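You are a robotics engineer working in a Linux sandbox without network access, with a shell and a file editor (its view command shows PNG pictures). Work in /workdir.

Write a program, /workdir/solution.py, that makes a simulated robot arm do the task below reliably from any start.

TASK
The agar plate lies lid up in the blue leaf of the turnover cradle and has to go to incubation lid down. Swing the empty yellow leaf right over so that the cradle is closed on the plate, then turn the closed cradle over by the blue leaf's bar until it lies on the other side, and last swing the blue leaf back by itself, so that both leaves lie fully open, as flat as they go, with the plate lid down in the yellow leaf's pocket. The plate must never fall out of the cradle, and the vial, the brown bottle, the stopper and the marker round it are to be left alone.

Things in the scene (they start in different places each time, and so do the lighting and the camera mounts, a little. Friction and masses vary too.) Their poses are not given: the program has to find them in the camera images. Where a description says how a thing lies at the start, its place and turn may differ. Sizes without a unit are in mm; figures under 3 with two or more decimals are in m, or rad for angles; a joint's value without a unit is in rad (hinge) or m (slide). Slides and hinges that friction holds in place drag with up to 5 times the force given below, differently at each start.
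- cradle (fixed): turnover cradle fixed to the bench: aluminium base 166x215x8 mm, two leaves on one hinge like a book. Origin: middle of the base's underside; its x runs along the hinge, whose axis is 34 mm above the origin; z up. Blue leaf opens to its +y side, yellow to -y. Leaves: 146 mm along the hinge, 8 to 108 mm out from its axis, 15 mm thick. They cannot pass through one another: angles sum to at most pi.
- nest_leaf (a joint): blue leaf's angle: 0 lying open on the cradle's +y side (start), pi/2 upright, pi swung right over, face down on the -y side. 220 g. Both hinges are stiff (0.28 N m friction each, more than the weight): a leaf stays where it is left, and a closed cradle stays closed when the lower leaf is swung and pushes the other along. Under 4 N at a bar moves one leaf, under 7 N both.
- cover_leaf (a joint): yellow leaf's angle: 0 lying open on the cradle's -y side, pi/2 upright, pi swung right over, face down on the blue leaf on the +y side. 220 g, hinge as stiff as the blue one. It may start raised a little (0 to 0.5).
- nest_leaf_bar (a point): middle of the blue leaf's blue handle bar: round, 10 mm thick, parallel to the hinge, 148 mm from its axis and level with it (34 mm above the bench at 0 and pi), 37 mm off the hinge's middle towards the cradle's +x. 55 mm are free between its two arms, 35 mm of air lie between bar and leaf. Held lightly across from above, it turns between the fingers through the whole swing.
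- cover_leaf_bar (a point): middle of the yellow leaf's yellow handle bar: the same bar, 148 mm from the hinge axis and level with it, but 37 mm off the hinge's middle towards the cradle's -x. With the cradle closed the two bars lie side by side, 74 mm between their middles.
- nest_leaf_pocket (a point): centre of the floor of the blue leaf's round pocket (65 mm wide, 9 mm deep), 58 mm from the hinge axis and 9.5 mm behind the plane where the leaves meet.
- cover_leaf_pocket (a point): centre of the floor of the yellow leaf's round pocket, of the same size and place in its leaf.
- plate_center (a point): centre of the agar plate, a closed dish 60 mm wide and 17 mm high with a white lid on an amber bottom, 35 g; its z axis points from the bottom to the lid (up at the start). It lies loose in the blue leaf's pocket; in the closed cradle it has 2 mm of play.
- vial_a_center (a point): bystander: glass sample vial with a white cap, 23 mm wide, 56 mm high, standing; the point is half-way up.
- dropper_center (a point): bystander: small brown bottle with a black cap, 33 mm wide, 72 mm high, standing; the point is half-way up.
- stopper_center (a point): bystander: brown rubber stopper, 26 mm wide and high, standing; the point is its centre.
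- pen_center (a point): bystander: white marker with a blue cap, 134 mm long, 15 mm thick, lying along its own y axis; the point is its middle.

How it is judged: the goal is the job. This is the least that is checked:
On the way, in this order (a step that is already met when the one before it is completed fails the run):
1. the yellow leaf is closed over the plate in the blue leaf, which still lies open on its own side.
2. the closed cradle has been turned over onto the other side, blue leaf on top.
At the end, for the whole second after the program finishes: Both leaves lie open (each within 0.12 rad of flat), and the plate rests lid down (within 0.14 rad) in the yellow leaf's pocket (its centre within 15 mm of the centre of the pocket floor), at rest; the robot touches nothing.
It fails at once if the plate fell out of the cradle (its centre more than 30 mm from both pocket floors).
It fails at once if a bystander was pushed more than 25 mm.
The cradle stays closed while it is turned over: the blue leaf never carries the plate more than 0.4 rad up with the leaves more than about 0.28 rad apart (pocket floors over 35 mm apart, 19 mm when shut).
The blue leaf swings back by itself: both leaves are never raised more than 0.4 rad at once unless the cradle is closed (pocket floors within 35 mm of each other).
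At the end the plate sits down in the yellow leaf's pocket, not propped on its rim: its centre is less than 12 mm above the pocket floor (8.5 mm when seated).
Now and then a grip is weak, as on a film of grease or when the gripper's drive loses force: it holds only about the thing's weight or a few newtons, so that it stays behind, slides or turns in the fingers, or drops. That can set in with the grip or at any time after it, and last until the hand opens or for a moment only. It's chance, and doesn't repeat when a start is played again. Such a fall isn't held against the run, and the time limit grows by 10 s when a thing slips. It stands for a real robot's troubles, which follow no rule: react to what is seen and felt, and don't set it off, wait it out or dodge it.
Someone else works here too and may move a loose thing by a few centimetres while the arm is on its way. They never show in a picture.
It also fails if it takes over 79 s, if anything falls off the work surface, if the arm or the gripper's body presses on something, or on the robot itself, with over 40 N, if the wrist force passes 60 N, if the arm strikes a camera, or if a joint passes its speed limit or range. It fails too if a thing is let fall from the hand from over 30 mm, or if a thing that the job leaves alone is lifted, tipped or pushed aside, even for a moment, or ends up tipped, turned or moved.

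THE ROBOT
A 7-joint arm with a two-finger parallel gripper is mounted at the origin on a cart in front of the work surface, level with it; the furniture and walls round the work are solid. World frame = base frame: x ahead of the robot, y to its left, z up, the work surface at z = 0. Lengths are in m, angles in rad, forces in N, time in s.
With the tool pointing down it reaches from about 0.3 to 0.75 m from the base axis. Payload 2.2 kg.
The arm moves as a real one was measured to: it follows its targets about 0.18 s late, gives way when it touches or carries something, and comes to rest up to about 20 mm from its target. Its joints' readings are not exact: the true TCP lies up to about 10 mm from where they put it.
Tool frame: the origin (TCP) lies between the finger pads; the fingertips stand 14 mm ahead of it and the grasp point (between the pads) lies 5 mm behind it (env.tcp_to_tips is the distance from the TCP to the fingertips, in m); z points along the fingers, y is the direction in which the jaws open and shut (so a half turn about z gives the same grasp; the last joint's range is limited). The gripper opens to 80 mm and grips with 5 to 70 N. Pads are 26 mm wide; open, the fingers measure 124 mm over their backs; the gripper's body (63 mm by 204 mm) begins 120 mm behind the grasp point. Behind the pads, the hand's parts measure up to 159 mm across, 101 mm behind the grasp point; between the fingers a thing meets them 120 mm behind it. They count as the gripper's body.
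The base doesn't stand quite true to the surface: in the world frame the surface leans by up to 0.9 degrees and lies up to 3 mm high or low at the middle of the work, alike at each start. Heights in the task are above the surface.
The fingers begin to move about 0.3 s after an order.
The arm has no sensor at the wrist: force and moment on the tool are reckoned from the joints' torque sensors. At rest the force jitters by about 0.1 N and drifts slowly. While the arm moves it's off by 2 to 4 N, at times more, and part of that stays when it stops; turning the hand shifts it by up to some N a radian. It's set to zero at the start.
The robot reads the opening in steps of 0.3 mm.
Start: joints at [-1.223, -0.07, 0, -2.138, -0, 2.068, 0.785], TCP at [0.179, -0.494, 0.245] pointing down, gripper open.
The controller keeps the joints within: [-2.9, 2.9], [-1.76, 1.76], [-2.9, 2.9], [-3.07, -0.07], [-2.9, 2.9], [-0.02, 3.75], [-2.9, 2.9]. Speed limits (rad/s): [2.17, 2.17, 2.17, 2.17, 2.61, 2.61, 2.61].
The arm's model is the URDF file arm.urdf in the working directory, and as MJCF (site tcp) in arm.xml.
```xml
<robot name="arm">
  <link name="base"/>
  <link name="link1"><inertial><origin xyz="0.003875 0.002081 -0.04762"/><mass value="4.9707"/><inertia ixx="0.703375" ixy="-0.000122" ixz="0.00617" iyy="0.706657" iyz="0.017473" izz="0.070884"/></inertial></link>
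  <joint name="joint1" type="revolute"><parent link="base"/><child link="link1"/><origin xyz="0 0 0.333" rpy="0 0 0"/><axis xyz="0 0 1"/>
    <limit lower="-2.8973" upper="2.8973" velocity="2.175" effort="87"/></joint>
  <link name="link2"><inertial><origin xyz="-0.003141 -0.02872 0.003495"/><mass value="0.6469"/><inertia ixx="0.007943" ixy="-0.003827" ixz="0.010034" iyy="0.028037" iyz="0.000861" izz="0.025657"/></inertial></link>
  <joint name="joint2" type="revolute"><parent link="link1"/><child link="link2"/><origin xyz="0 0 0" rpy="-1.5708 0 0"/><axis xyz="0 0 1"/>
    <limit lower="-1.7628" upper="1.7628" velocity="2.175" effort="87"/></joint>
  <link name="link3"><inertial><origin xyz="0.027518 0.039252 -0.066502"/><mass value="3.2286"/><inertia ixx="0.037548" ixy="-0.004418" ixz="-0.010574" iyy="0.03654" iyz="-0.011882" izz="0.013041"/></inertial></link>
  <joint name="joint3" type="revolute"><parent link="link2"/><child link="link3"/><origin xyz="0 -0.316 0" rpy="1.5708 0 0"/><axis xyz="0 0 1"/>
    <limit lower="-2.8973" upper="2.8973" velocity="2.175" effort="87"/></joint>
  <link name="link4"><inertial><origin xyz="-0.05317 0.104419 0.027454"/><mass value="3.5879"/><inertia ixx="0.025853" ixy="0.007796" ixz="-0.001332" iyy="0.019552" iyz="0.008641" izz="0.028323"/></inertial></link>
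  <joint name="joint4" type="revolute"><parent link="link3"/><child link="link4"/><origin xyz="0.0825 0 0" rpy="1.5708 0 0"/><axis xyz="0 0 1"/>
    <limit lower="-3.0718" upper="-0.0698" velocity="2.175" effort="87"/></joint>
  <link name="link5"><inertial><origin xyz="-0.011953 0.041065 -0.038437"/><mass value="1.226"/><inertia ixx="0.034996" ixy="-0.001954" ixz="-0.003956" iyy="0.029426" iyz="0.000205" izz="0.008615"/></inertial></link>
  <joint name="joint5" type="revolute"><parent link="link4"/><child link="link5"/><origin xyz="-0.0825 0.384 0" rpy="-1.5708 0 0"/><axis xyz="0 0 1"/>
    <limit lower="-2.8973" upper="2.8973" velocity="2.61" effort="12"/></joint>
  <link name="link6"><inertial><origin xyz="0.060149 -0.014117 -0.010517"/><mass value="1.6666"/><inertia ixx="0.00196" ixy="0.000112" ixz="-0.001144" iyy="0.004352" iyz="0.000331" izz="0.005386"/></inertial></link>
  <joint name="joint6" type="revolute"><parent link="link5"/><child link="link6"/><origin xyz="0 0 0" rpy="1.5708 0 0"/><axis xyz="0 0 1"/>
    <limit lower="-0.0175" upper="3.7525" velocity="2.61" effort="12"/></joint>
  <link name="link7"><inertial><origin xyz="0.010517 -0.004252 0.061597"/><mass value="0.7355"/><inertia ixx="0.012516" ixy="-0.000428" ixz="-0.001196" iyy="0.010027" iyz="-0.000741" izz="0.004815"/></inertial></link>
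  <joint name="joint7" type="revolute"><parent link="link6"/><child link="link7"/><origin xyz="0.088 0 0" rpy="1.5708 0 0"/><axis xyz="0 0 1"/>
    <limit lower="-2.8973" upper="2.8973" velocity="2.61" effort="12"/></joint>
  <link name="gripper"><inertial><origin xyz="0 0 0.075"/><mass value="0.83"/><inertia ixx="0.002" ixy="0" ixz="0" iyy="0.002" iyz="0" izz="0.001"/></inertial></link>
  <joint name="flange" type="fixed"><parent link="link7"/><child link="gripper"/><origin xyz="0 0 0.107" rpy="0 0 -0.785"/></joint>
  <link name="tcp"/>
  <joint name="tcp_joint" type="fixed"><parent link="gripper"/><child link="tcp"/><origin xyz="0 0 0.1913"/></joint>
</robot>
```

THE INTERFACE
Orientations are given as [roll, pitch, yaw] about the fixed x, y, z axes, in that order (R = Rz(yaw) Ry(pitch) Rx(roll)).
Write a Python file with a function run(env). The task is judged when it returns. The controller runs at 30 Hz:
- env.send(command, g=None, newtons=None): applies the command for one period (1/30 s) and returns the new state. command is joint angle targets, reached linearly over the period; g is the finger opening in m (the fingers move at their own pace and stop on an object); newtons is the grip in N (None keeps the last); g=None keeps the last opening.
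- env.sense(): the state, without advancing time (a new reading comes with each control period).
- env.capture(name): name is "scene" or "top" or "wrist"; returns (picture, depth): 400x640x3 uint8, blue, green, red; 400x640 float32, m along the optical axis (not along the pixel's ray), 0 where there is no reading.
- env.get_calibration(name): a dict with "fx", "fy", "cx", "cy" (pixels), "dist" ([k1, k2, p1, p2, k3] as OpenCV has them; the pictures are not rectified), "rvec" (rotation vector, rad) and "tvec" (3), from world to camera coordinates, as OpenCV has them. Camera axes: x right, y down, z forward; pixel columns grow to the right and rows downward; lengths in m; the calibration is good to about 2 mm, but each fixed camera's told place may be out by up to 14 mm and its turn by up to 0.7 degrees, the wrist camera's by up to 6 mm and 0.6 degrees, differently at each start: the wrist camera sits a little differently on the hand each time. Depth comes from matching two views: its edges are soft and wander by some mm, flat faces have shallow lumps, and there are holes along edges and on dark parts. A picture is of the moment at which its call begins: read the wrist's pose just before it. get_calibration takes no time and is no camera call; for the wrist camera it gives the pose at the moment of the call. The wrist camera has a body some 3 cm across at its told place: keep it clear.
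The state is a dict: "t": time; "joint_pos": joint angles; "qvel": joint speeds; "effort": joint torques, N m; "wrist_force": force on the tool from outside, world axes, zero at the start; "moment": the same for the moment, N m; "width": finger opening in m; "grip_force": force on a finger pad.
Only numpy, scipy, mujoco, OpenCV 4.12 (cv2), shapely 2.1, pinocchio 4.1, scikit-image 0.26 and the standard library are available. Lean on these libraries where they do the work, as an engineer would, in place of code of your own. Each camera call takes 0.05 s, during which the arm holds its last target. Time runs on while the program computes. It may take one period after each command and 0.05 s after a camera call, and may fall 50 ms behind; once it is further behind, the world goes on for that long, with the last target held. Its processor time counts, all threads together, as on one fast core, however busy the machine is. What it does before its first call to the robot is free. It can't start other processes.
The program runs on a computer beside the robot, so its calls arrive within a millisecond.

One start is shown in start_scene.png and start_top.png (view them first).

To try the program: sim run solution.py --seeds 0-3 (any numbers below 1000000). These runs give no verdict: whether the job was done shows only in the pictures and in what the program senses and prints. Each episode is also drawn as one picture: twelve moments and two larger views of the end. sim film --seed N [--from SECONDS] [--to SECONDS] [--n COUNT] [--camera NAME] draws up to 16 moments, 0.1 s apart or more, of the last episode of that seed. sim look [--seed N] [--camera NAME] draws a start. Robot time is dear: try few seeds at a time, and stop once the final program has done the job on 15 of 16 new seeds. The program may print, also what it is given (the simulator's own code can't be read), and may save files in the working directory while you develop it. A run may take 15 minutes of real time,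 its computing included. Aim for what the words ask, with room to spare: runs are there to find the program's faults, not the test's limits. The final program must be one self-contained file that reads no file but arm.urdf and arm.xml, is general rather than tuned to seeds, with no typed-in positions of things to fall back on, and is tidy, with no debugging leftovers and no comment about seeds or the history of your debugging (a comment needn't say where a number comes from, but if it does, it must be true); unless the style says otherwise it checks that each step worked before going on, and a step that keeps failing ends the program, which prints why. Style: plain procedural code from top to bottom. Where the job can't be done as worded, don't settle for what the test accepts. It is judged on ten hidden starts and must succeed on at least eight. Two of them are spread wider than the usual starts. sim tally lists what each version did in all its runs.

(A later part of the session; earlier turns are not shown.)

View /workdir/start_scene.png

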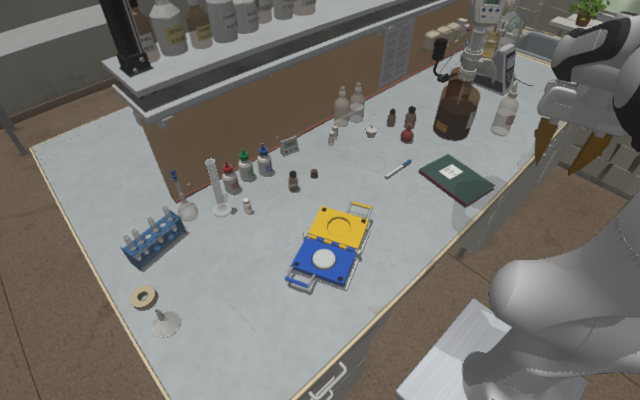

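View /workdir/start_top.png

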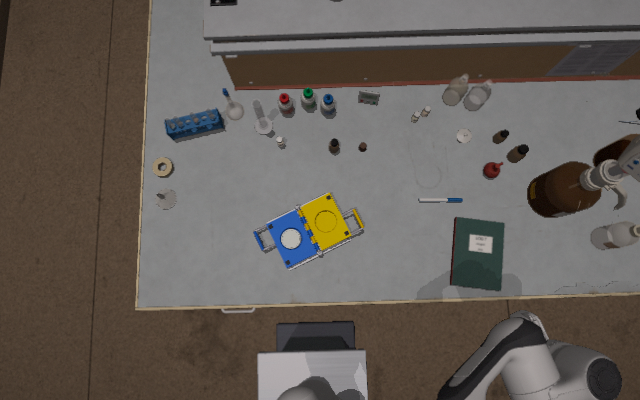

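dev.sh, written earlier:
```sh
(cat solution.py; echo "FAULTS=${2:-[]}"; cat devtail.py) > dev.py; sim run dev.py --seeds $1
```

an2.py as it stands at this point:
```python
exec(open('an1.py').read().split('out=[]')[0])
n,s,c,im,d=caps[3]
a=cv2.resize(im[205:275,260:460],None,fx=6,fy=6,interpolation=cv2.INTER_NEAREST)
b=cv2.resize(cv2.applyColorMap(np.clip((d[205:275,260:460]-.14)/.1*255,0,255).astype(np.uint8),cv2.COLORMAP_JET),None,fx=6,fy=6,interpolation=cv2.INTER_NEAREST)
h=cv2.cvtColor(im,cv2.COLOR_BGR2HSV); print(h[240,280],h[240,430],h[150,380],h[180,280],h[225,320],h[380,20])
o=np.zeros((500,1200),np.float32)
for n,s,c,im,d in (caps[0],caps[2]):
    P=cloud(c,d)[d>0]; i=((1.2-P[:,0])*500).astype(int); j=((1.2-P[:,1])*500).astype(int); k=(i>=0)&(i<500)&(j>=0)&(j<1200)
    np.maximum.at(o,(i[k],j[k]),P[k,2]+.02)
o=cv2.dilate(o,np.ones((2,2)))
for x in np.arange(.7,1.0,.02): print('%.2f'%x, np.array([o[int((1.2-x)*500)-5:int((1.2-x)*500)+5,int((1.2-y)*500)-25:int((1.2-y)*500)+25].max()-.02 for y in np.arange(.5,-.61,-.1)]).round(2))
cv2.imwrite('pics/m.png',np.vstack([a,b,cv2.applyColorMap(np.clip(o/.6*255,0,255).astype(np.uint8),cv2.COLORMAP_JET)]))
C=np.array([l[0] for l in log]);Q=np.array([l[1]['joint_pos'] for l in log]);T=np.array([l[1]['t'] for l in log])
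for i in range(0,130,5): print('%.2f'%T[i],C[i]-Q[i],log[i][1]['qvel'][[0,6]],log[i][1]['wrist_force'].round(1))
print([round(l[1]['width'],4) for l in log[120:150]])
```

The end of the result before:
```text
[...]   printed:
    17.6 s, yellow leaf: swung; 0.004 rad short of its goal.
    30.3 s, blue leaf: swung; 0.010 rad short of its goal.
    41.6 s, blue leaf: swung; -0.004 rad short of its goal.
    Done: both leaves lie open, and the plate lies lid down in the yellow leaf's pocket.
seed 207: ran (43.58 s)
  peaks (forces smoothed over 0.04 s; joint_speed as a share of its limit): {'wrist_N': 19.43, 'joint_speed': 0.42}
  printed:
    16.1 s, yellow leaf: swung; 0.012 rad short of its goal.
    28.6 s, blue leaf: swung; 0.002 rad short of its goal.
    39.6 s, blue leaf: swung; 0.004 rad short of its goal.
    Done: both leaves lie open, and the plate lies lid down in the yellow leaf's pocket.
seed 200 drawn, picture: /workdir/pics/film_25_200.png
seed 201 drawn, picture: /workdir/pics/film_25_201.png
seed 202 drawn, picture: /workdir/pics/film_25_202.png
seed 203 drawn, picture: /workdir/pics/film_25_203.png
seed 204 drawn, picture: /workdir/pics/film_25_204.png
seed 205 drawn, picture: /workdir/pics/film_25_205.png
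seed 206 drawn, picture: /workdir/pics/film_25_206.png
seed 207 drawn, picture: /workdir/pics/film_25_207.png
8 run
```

```bash
cd /workdir; sim run solution.py --seeds 208-215 | grep -v drawn; python3 -c "
import cv2,numpy as np,glob
T=[]
for s in range(200,216):
    f=cv2.imread(sorted(glob.glob(f'pics/film_*_{s}.png'))[-1])
    t=np.hstack([cv2.resize(f[60:190,50:240],(292,200)),cv2.resize(f[510:640,950:1140],(292,200)),cv2.resize(f[700:950,130:530],(320,200))]); cv2.putText(t,str(s),(5,20),0,.7,(0,0,255),2); T.append(t)
cv2.imwrite('pics/m.png',np.hstack([np.vstack(T[:8]),np.vstack(T[8:])]))"
```

View /workdir/pics/m.png

```text
seed 208: ran (45.95 s)
  peaks (forces smoothed over 0.04 s; joint_speed as a share of its limit): {'wrist_N': 22.64, 'joint_speed': 0.36}
  printed:
    17.7 s, yellow leaf: swung; 0.012 rad short of its goal.
    31.2 s, blue leaf: swung; 0.002 rad short of its goal.
    42.0 s, blue leaf: swung; 0.004 rad short of its goal.
    Done: both leaves lie open, and the plate lies lid down in the yellow leaf's pocket.
seed 209: ran (44.92 s)
  peaks (forces smoothed over 0.04 s; joint_speed as a share of its limit): {'wrist_N': 15.03, 'joint_speed': 0.44}
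  printed:
    17.9 s, yellow leaf: swung; 0.004 rad short of its goal.
    30.0 s, blue leaf: swung; 0.002 rad short of its goal.
    40.9 s, blue leaf: swung; 0.004 rad short of its goal.
    Done: both leaves lie open, and the plate lies lid down in the yellow leaf's pocket.
seed 210: ran (43.38 s)
  peaks (forces smoothed over 0.04 s; joint_speed as a share of its limit): {'wrist_N': 22.53, 'joint_speed': 0.38}
  printed:
    15.6 s, yellow leaf: swung; 0.012 rad short of its goal.
    28.0 s, blue leaf: swung; 0.002 rad short of its goal.
    39.4 s, blue leaf: swung; 0.004 rad short of its goal.
    Done: both leaves lie open, and the plate lies lid down in the yellow leaf's pocket.
seed 211: ran (45.75 s)
  peaks (forces smoothed over 0.04 s; joint_speed as a share of its limit): {'wrist_N': 17.97, 'joint_speed': 0.35}
  printed:
    18.1 s, yellow leaf: swung; 0.012 rad short of its goal.
    30.9 s, blue leaf: swung; 0.002 rad short of its goal.
    41.8 s, blue leaf: swung; 0.004 rad short of its goal.
    Done: both leaves lie open, and the plate lies lid down in the yellow leaf's pocket.
seed 212: ran (44.42 s)
  peaks (forces smoothed over 0.04 s; joint_speed as a share of its limit): {'wrist_N': 19.64, 'joint_speed': 0.34}
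  printed:
    16.3 s, yellow leaf: swung; 0.012 rad short of its goal.
    29.5 s, blue leaf: swung; 0.002 rad short of its goal.
    40.5 s, blue leaf: swung; 0.004 rad short of its goal.
    Done: both leaves lie open, and the plate lies lid down in the yellow leaf's pocket.
seed 213: ran (45.55 s)
  peaks (forces smoothed over 0.04 s; joint_speed as a share of its limit): {'wrist_N': 21.33, 'joint_speed': 0.39}
  printed:
    17.4 s, yellow leaf: swung; 0.012 rad short of its goal.
    30.1 s, blue leaf: swung; 0.002 rad short of its goal.
    41.5 s, blue leaf: swung; 0.004 rad short of its goal.
    Done: both leaves lie open, and the plate lies lid down in the yellow leaf's pocket.
seed 214: ran (45.68 s)
  peaks (forces smoothed over 0.04 s; joint_speed as a share of its limit): {'wrist_N': 18.05, 'joint_speed': 0.35}
  printed:
    17.3 s, yellow leaf: swung; 0.012 rad short of its goal.
    30.5 s, blue leaf: swung; 0.002 rad short of its goal.
    41.7 s, blue leaf: swung; 0.004 rad short of its goal.
    Done: both leaves lie open, and the plate lies lid down in the yellow leaf's pocket.
seed 215: ran (43.85 s)
  peaks (forces smoothed over 0.04 s; joint_speed as a share of its limit): {'wrist_N': 16.66, 'joint_speed': 0.31}
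  printed:
    15.8 s, yellow leaf: swung; 0.004 rad short of its goal.
    28.8 s, blue leaf: swung; 0.002 rad short of its goal.
    39.9 s, blue leaf: swung; 0.004 rad short of its goal.
    Done: both leaves lie open, and the plate lies lid down in the yellow leaf's pocket.
8 run
```

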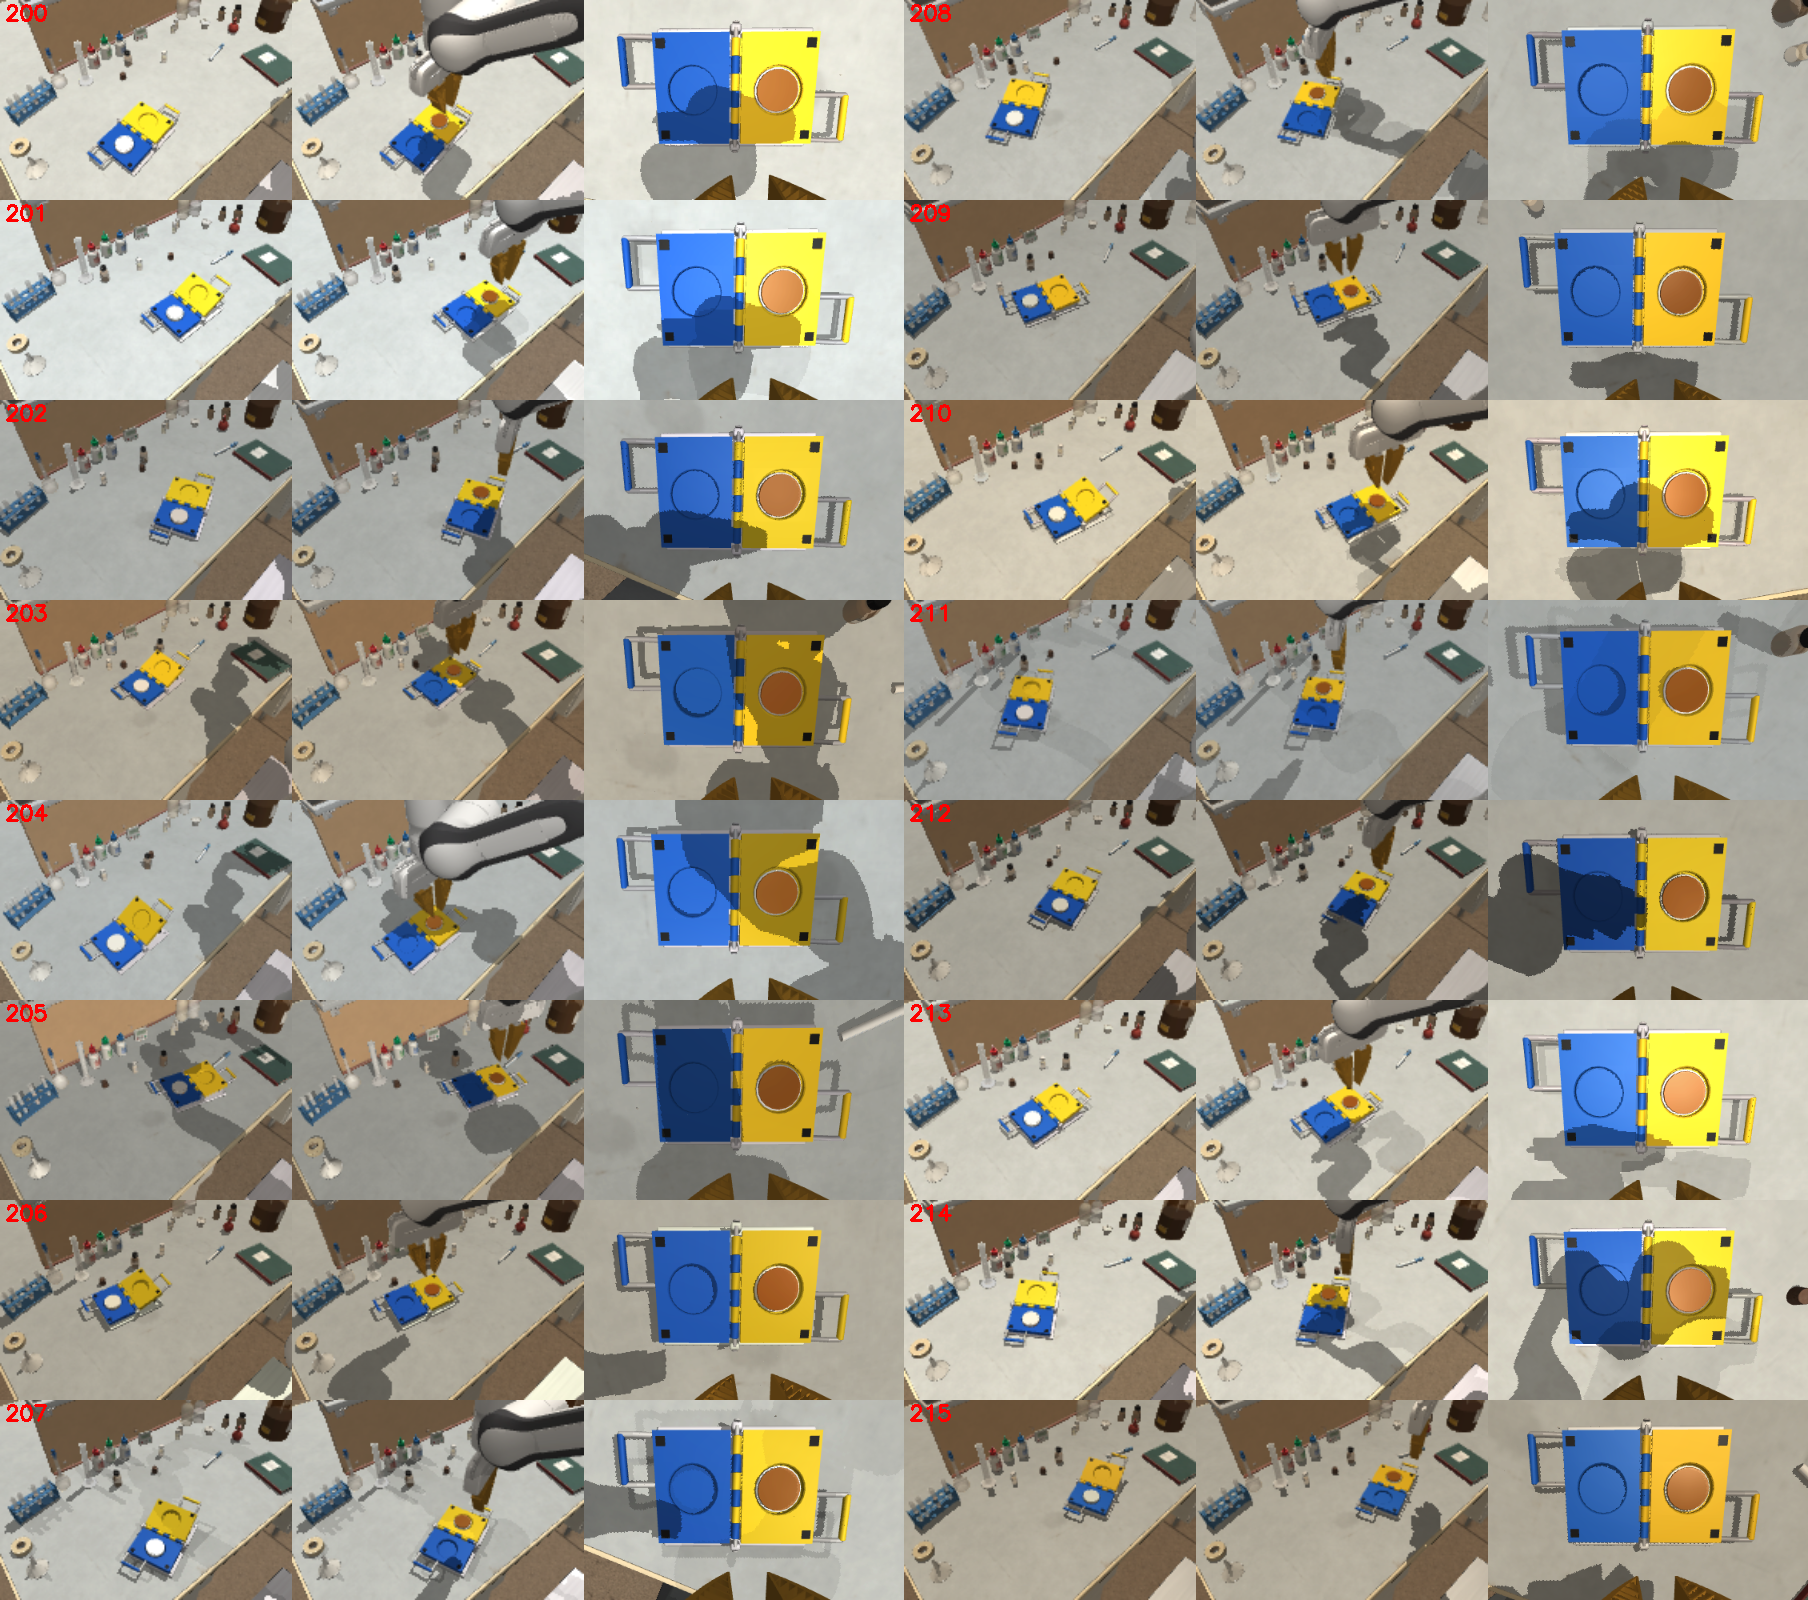

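```bash
cd /workdir; sim film --seed 214 --from 19 --to 35 --n 12 --camera wrist; cp $(ls -t pics/part_*214.png | head -1) pics/m.png; sim tally; rm -rf dev.py short.py o.txt __pycache__; mkdir -p devtools; mv ex1.py an1.py an2.py rp.py tr.py dev.sh devtail.py data devtools/; grep -n -i "seed\|debug\|open(" solution.py; wc -l solution.py
```

View /workdir/pics/m.png

```text
picture: /workdir/pics/part_1_214.png
version 1, ex1.py: 1 runs, on seeds 1; peak wrist force 1 N, highest fall 0 mm, largest shift of a thing to be left alone 0 mm
version 2, dev.py: 1 runs, on seeds 1; peak wrist force 1 N, highest fall 0 mm, largest shift of a thing to be left alone 0 mm
version 3, dev.py: 1 runs, on seeds 1; peak wrist force 23 N, highest fall 0 mm, largest shift of a thing to be left alone 0 mm
version 4, dev.py: 4 runs, on seeds 2-5; peak wrist force 21 N, highest fall 0 mm, largest shift of a thing to be left alone 0 mm
version 5, dev.py: 1 runs, on seeds 1; peak wrist force 23 N, highest fall 0 mm, largest shift of a thing to be left alone 0 mm
version 6, dev.py: 1 runs, on seeds 6; peak wrist force 18 N, highest fall 0 mm, largest shift of a thing to be left alone 0 mm
version 7, solution.py: 6 runs, on seeds 100-105; peak wrist force 24 N, highest fall 0 mm, largest shift of a thing to be left alone 0 mm
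version 8, short.py: 2 runs, on seeds 102-103; peak wrist force 1 N, highest fall 0 mm, largest shift of a thing to be left alone 0 mm
version 9, solution.py as it stands: 16 runs, on seeds 200-215; peak wrist force 23 N, highest fall 0 mm, largest shift of a thing to be left alone 4 mm
490 solution.py
```

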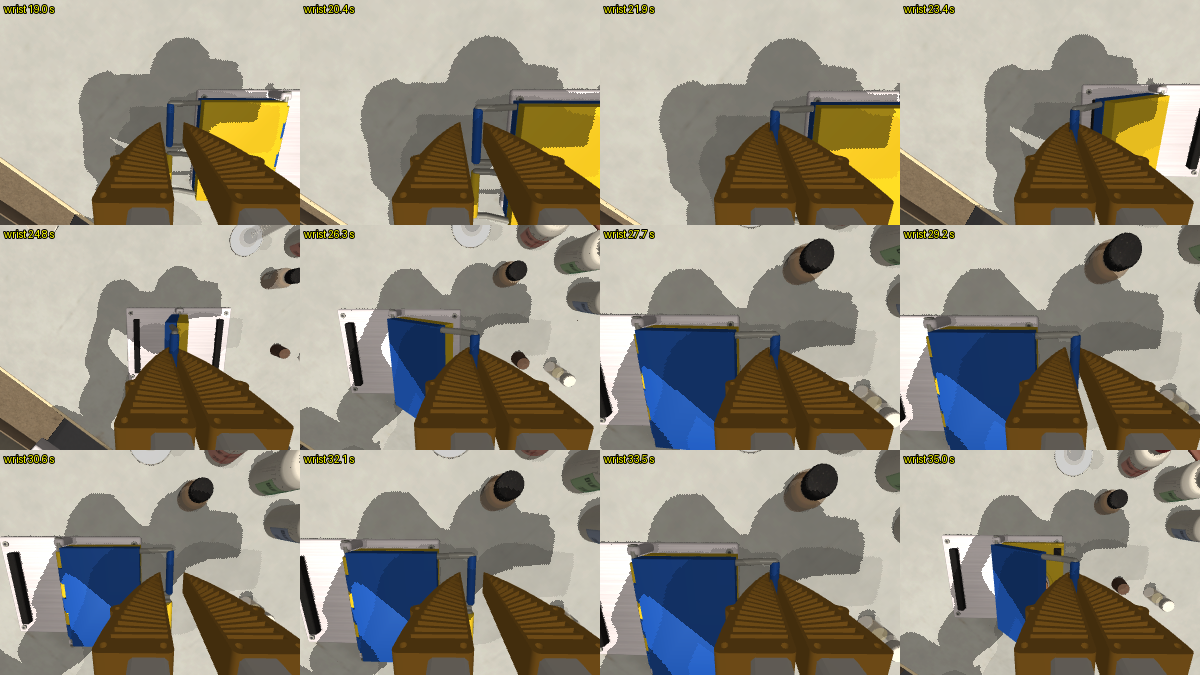

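```bash
cd /workdir; mkdir -p devtools/f; for s in $(seq 200 215); do p=$(sim film --seed $s --from 0 --to 60 --n 2 --camera top | sed 's/picture: //'); cp $p devtools/f/top_$s.png;  p=$(sim film --seed $s --from 0 --to 60 --n 2 --camera scene | sed 's/picture: //'); cp $p devtools/f/scene_$s.png; done; python3 -c "
import cv2; print(cv2.imread('devtools/f/top_200.png').shape)"; sim tally --help
```

View /workdir/devtools/f/top_214.png

```text
(450, 1200, 3)
usage: sim tally [-h] [program]

positional arguments:
  program

options:
  -h, --help  show this help message and exit
```

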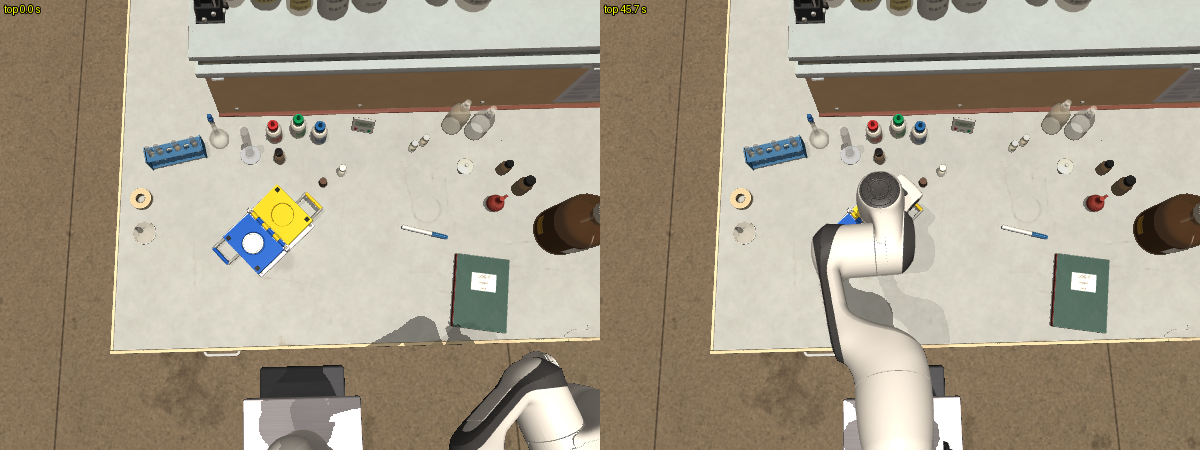

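```bash
cd /workdir; python3 -c "
import cv2,numpy as np
T=[]
for s in range(200,216):
    f=cv2.imread(f'devtools/f/top_{s}.png'); a,b=f[110:280,200:500],f[110:280,800:1100]
    d=np.clip(128+2*(b.astype(int)-a),0,255).astype(np.uint8); t=cv2.resize(d,None,fx=1.6,fy=1.6,interpolation=cv2.INTER_CUBIC); cv2.putText(t,str(s),(5,20),0,.7,(0,0,255),2); T.append(t)
cv2.imwrite('pics/m.png',np.vstack([np.hstack(T[i:i+4]) for i in range(0,16,4)]))"
```

View /workdir/pics/m.png

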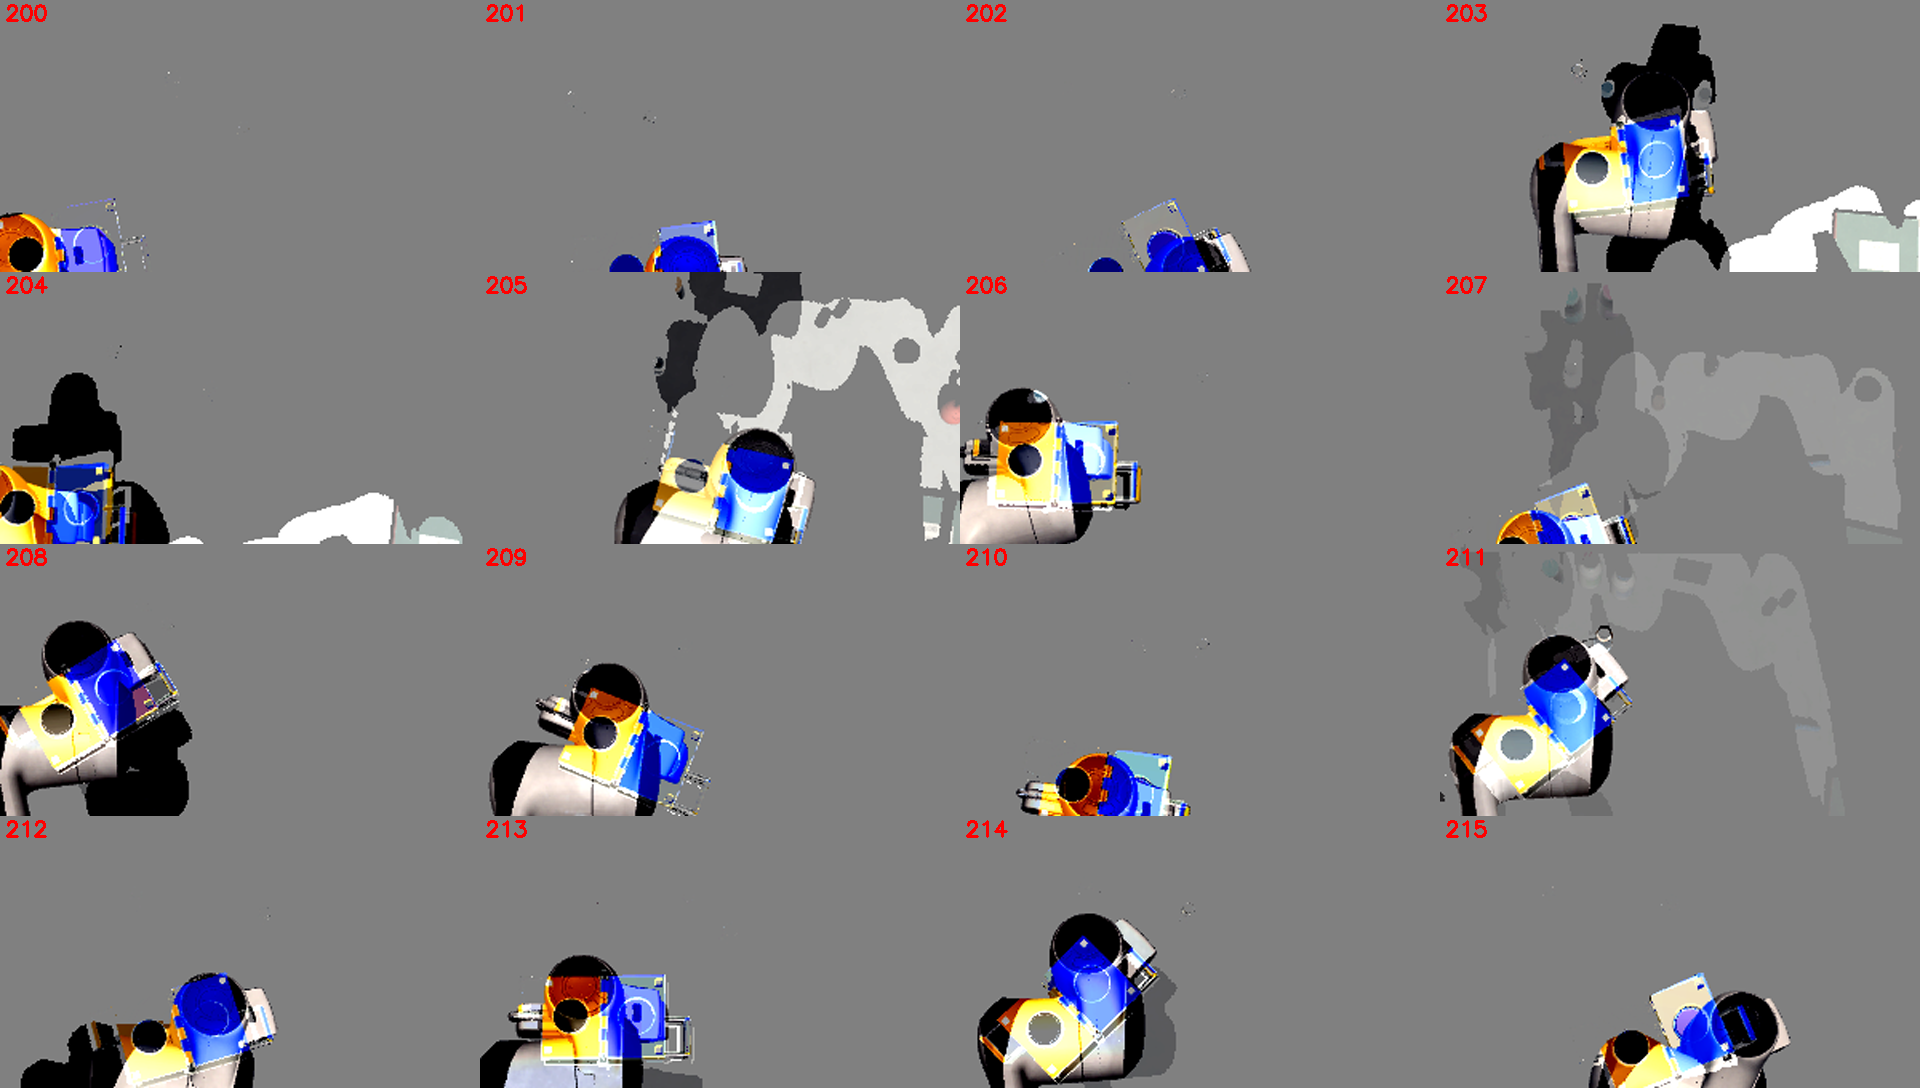

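```bash
cd /workdir; python3 -c "
import cv2,numpy as np
a=cv2.imread('devtools/f/top_211.png'); b=cv2.imread('devtools/f/scene_211.png')
r=lambda x:cv2.resize(x,None,fx=4,fy=4,interpolation=cv2.INTER_CUBIC)
cv2.imwrite('pics/m.png',np.vstack([np.hstack([r(a[120:270,200:360]),r(a[120:270,800:960])]),np.hstack([r(b[140:290,200:360]),r(b[140:290,800:960])])]))"; p=$(sim film --seed 211 --from 4 --to 36 --n 16 --camera wrist | sed 's/picture: //'); cp $p pics/m2.png
```

View /workdir/pics/m.png

View /workdir/pics/m2.png

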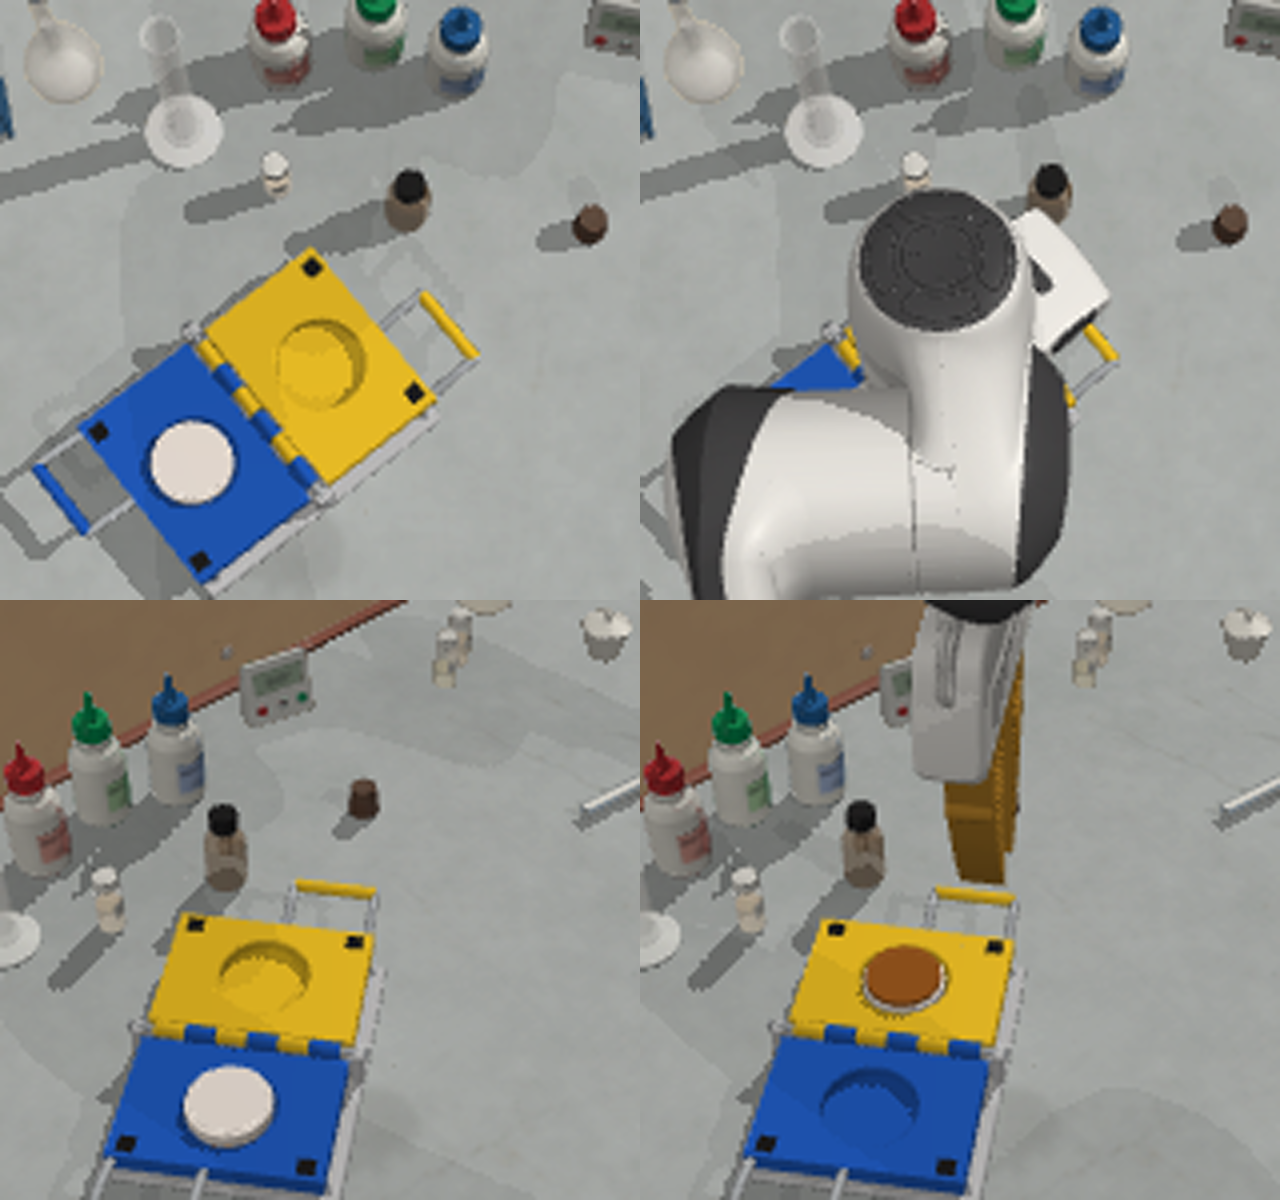

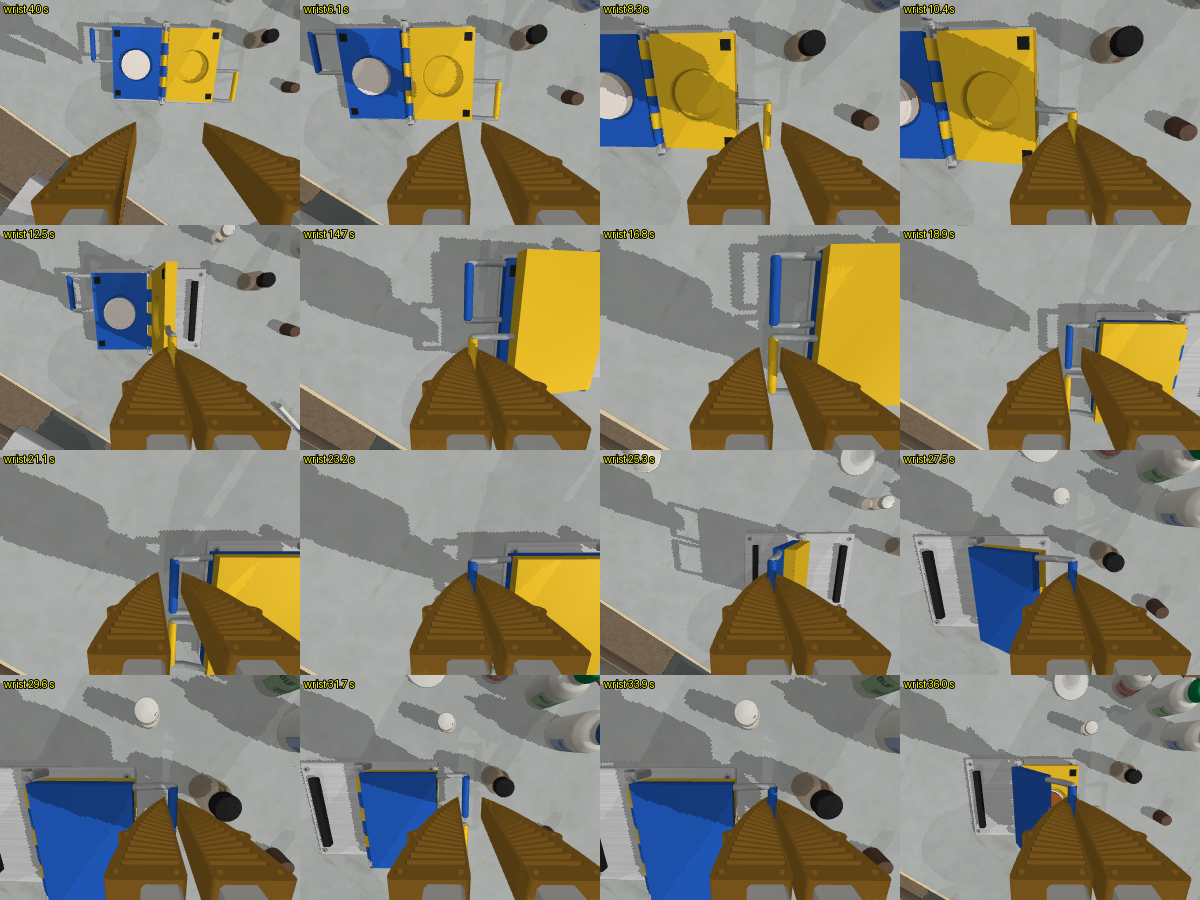

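```bash
cd /workdir; p=$(sim film --seed 211 --from 27.8 --to 30.8 --n 16 --camera wrist | sed 's/picture: //'); cp $p pics/m2.png
for t in 27 28.5 29.2 29.8 30.4 31 32.5 33.5 34.5 37; do p=$(sim film --seed 211 --from $t --to 45 --n 2 --camera scene | sed 's/picture: //'); cp $p devtools/f/s211_$t.png; done; python3 -c "
import cv2,numpy as np
T=[]
for t in '27 28.5 29.2 29.8 30.4 31 32.5 33.5 34.5 37'.split():
    x=cv2.resize(cv2.imread(f'devtools/f/s211_{t}.png')[165:240,230:300],None,fx=5,fy=5,interpolation=cv2.INTER_CUBIC); cv2.putText(x,t,(5,20),0,.7,(0,0,255),2); cv2.line(x,(130,0),(130,400),(0,255,0)); T.append(x)
cv2.imwrite('pics/m.png',np.vstack([np.hstack(T[:5]),np.hstack(T[5:])]))"
```

View /workdir/pics/m2.png

View /workdir/pics/m.png

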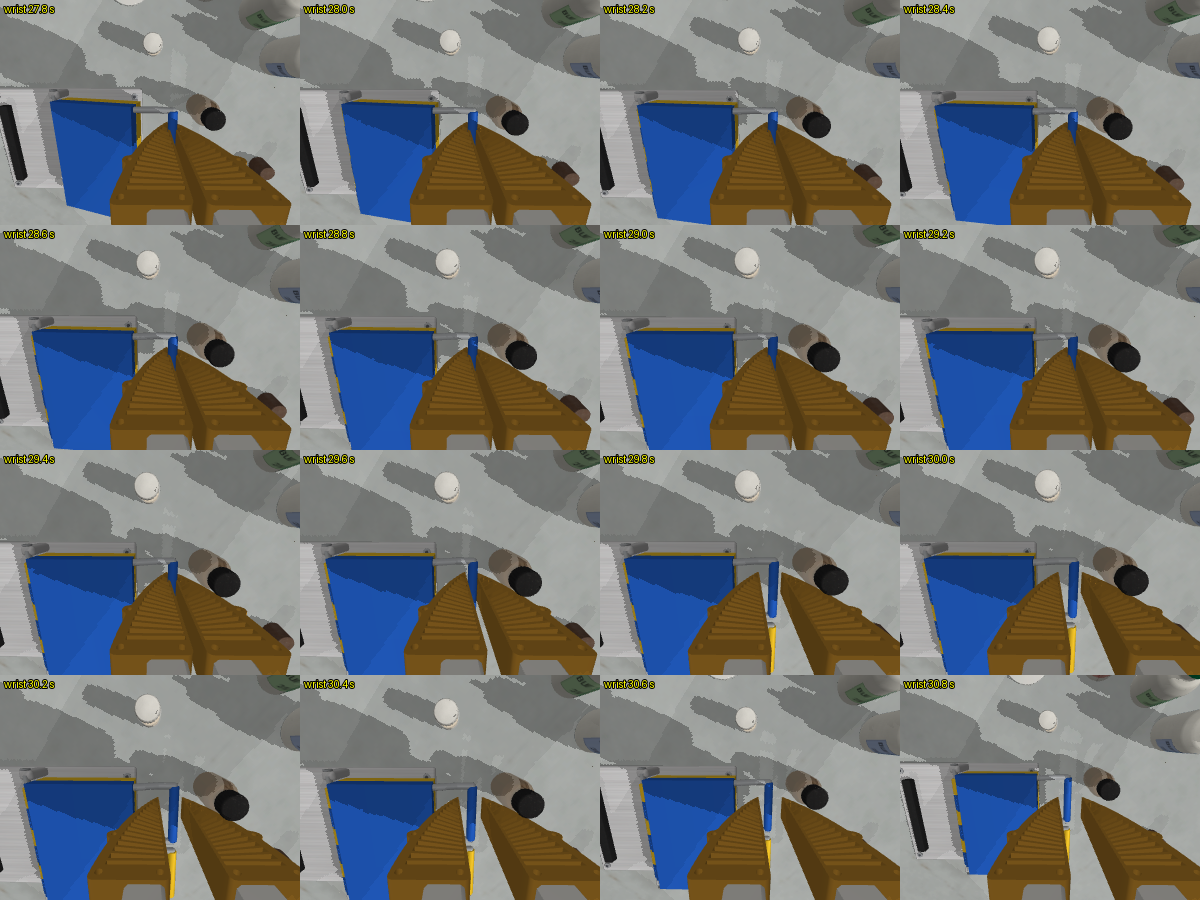

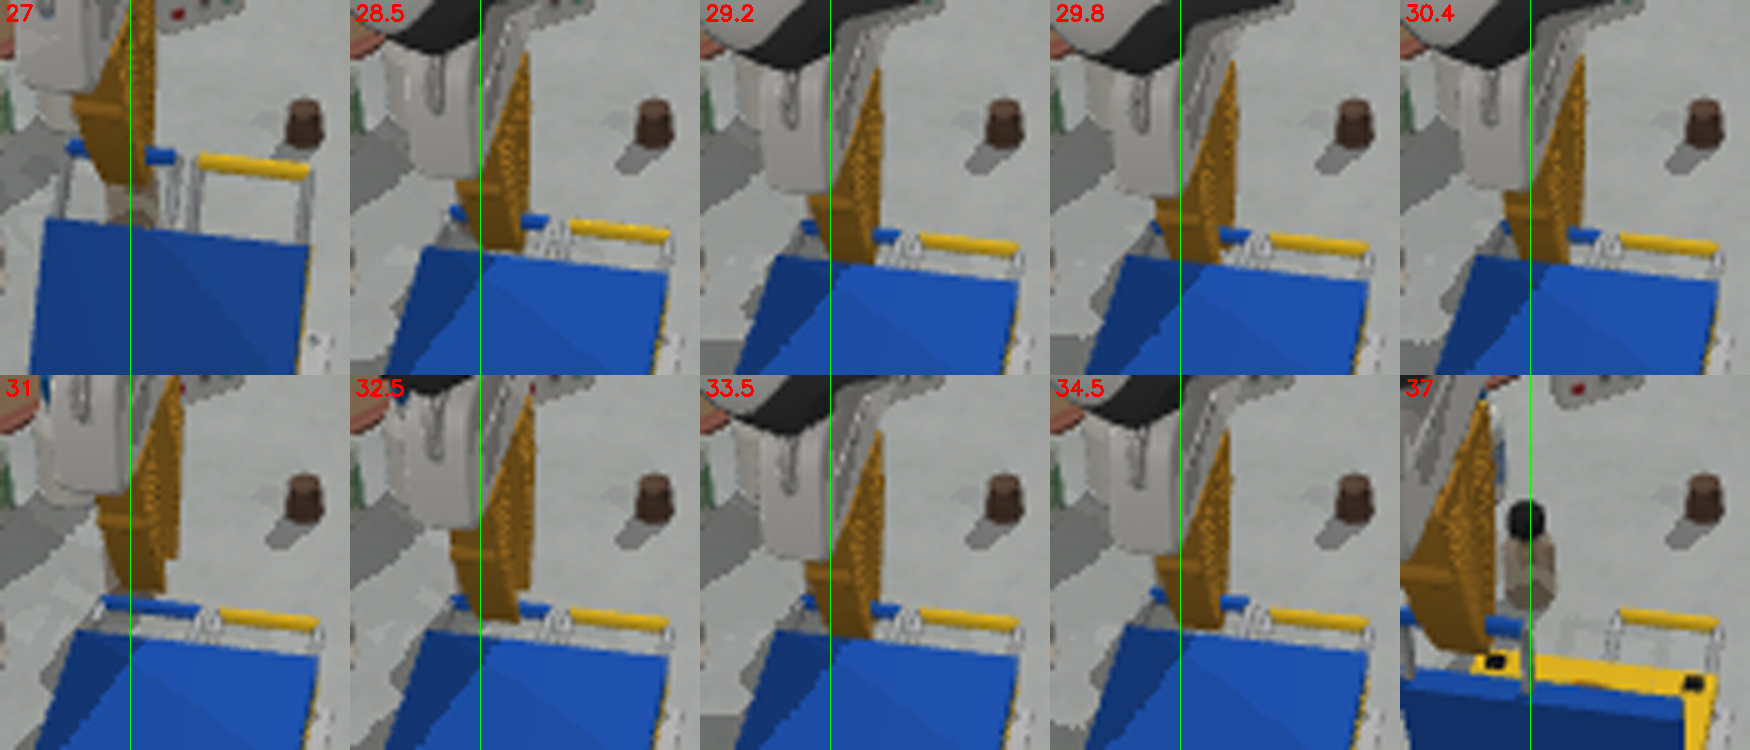

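```bash
cd /workdir; seq 300 379 | xargs -P 4 -I{} sim look --seed {} --camera top >/dev/null; cat > devtools/gap.py <<'E'
import cv2,numpy as np
T=[]
for s in range(300,380):
    im=cv2.imread(f'pics/look_{s}.png'); h=cv2.cvtColor(im,cv2.COLOR_BGR2HSV)
    def cs(lo,hi):
        m=cv2.morphologyEx(cv2.inRange(h,lo,hi),cv2.MORPH_OPEN,np.ones((3,3))); n,l,st,c=cv2.connectedComponentsWithStats(m); return [c[k] for k in range(1,n) if 400<st[k,4]<3000]
    P=[(abs(np.linalg.norm(b-y)-39),b,y) for b in cs((98,100,25),(128,255,255)) for y in cs((18,150,25),(40,255,255))]
    _,b,y=min(P,key=lambda p:p[0]); c=(b+y)/2; a=np.degrees(np.arctan2(*(y-b)[::-1]))
    M=cv2.getRotationMatrix2D(tuple(c),a,2); M[:,2]+=np.array([180,100])-c
    t=cv2.warpAffine(im,M,(360,170),flags=cv2.INTER_CUBIC); cv2.putText(t,str(s),(2,165),0,.5,(0,0,255),1)
    for x in (180-102,180+102): cv2.line(t,(x,50),(x,150),(0,255,0))
    far=c[1]-51*abs(np.sin(np.radians(a))); T.append((far,t))
T.sort(key=lambda p:p[0]); T=[t for _,t in T[:35]]
cv2.imwrite('pics/m.png',np.vstack([np.hstack(T[i:i+5]) for i in range(0,35,5)]))
E
python3 devtools/gap.py; rm pics/look_3??.png
```

View /workdir/pics/m.png

```text
[ WARN:0@0.017] global loadsave.cpp:275 findDecoder imread_('pics/look_300.png'): can't open/read file: check file path/integrity
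Traceback (most recent call last):
  File "/workdir/devtools/gap.py", line 4, in <module>
    im=cv2.imread(f'pics/look_{s}.png'); h=cv2.cvtColor(im,cv2.COLOR_BGR2HSV)
                                           ~~~~~~~~~~~~^^^^^^^^^^^^^^^^^^^^^^
cv2.error: OpenCV(4.12.0) /io/opencv/modules/imgproc/src/color.cpp:199: error: (-215:Assertion failed) !_src.empty() in function 'cvtColor'

rm: cannot remove 'pics/look_3??.png': No such file or directory
```

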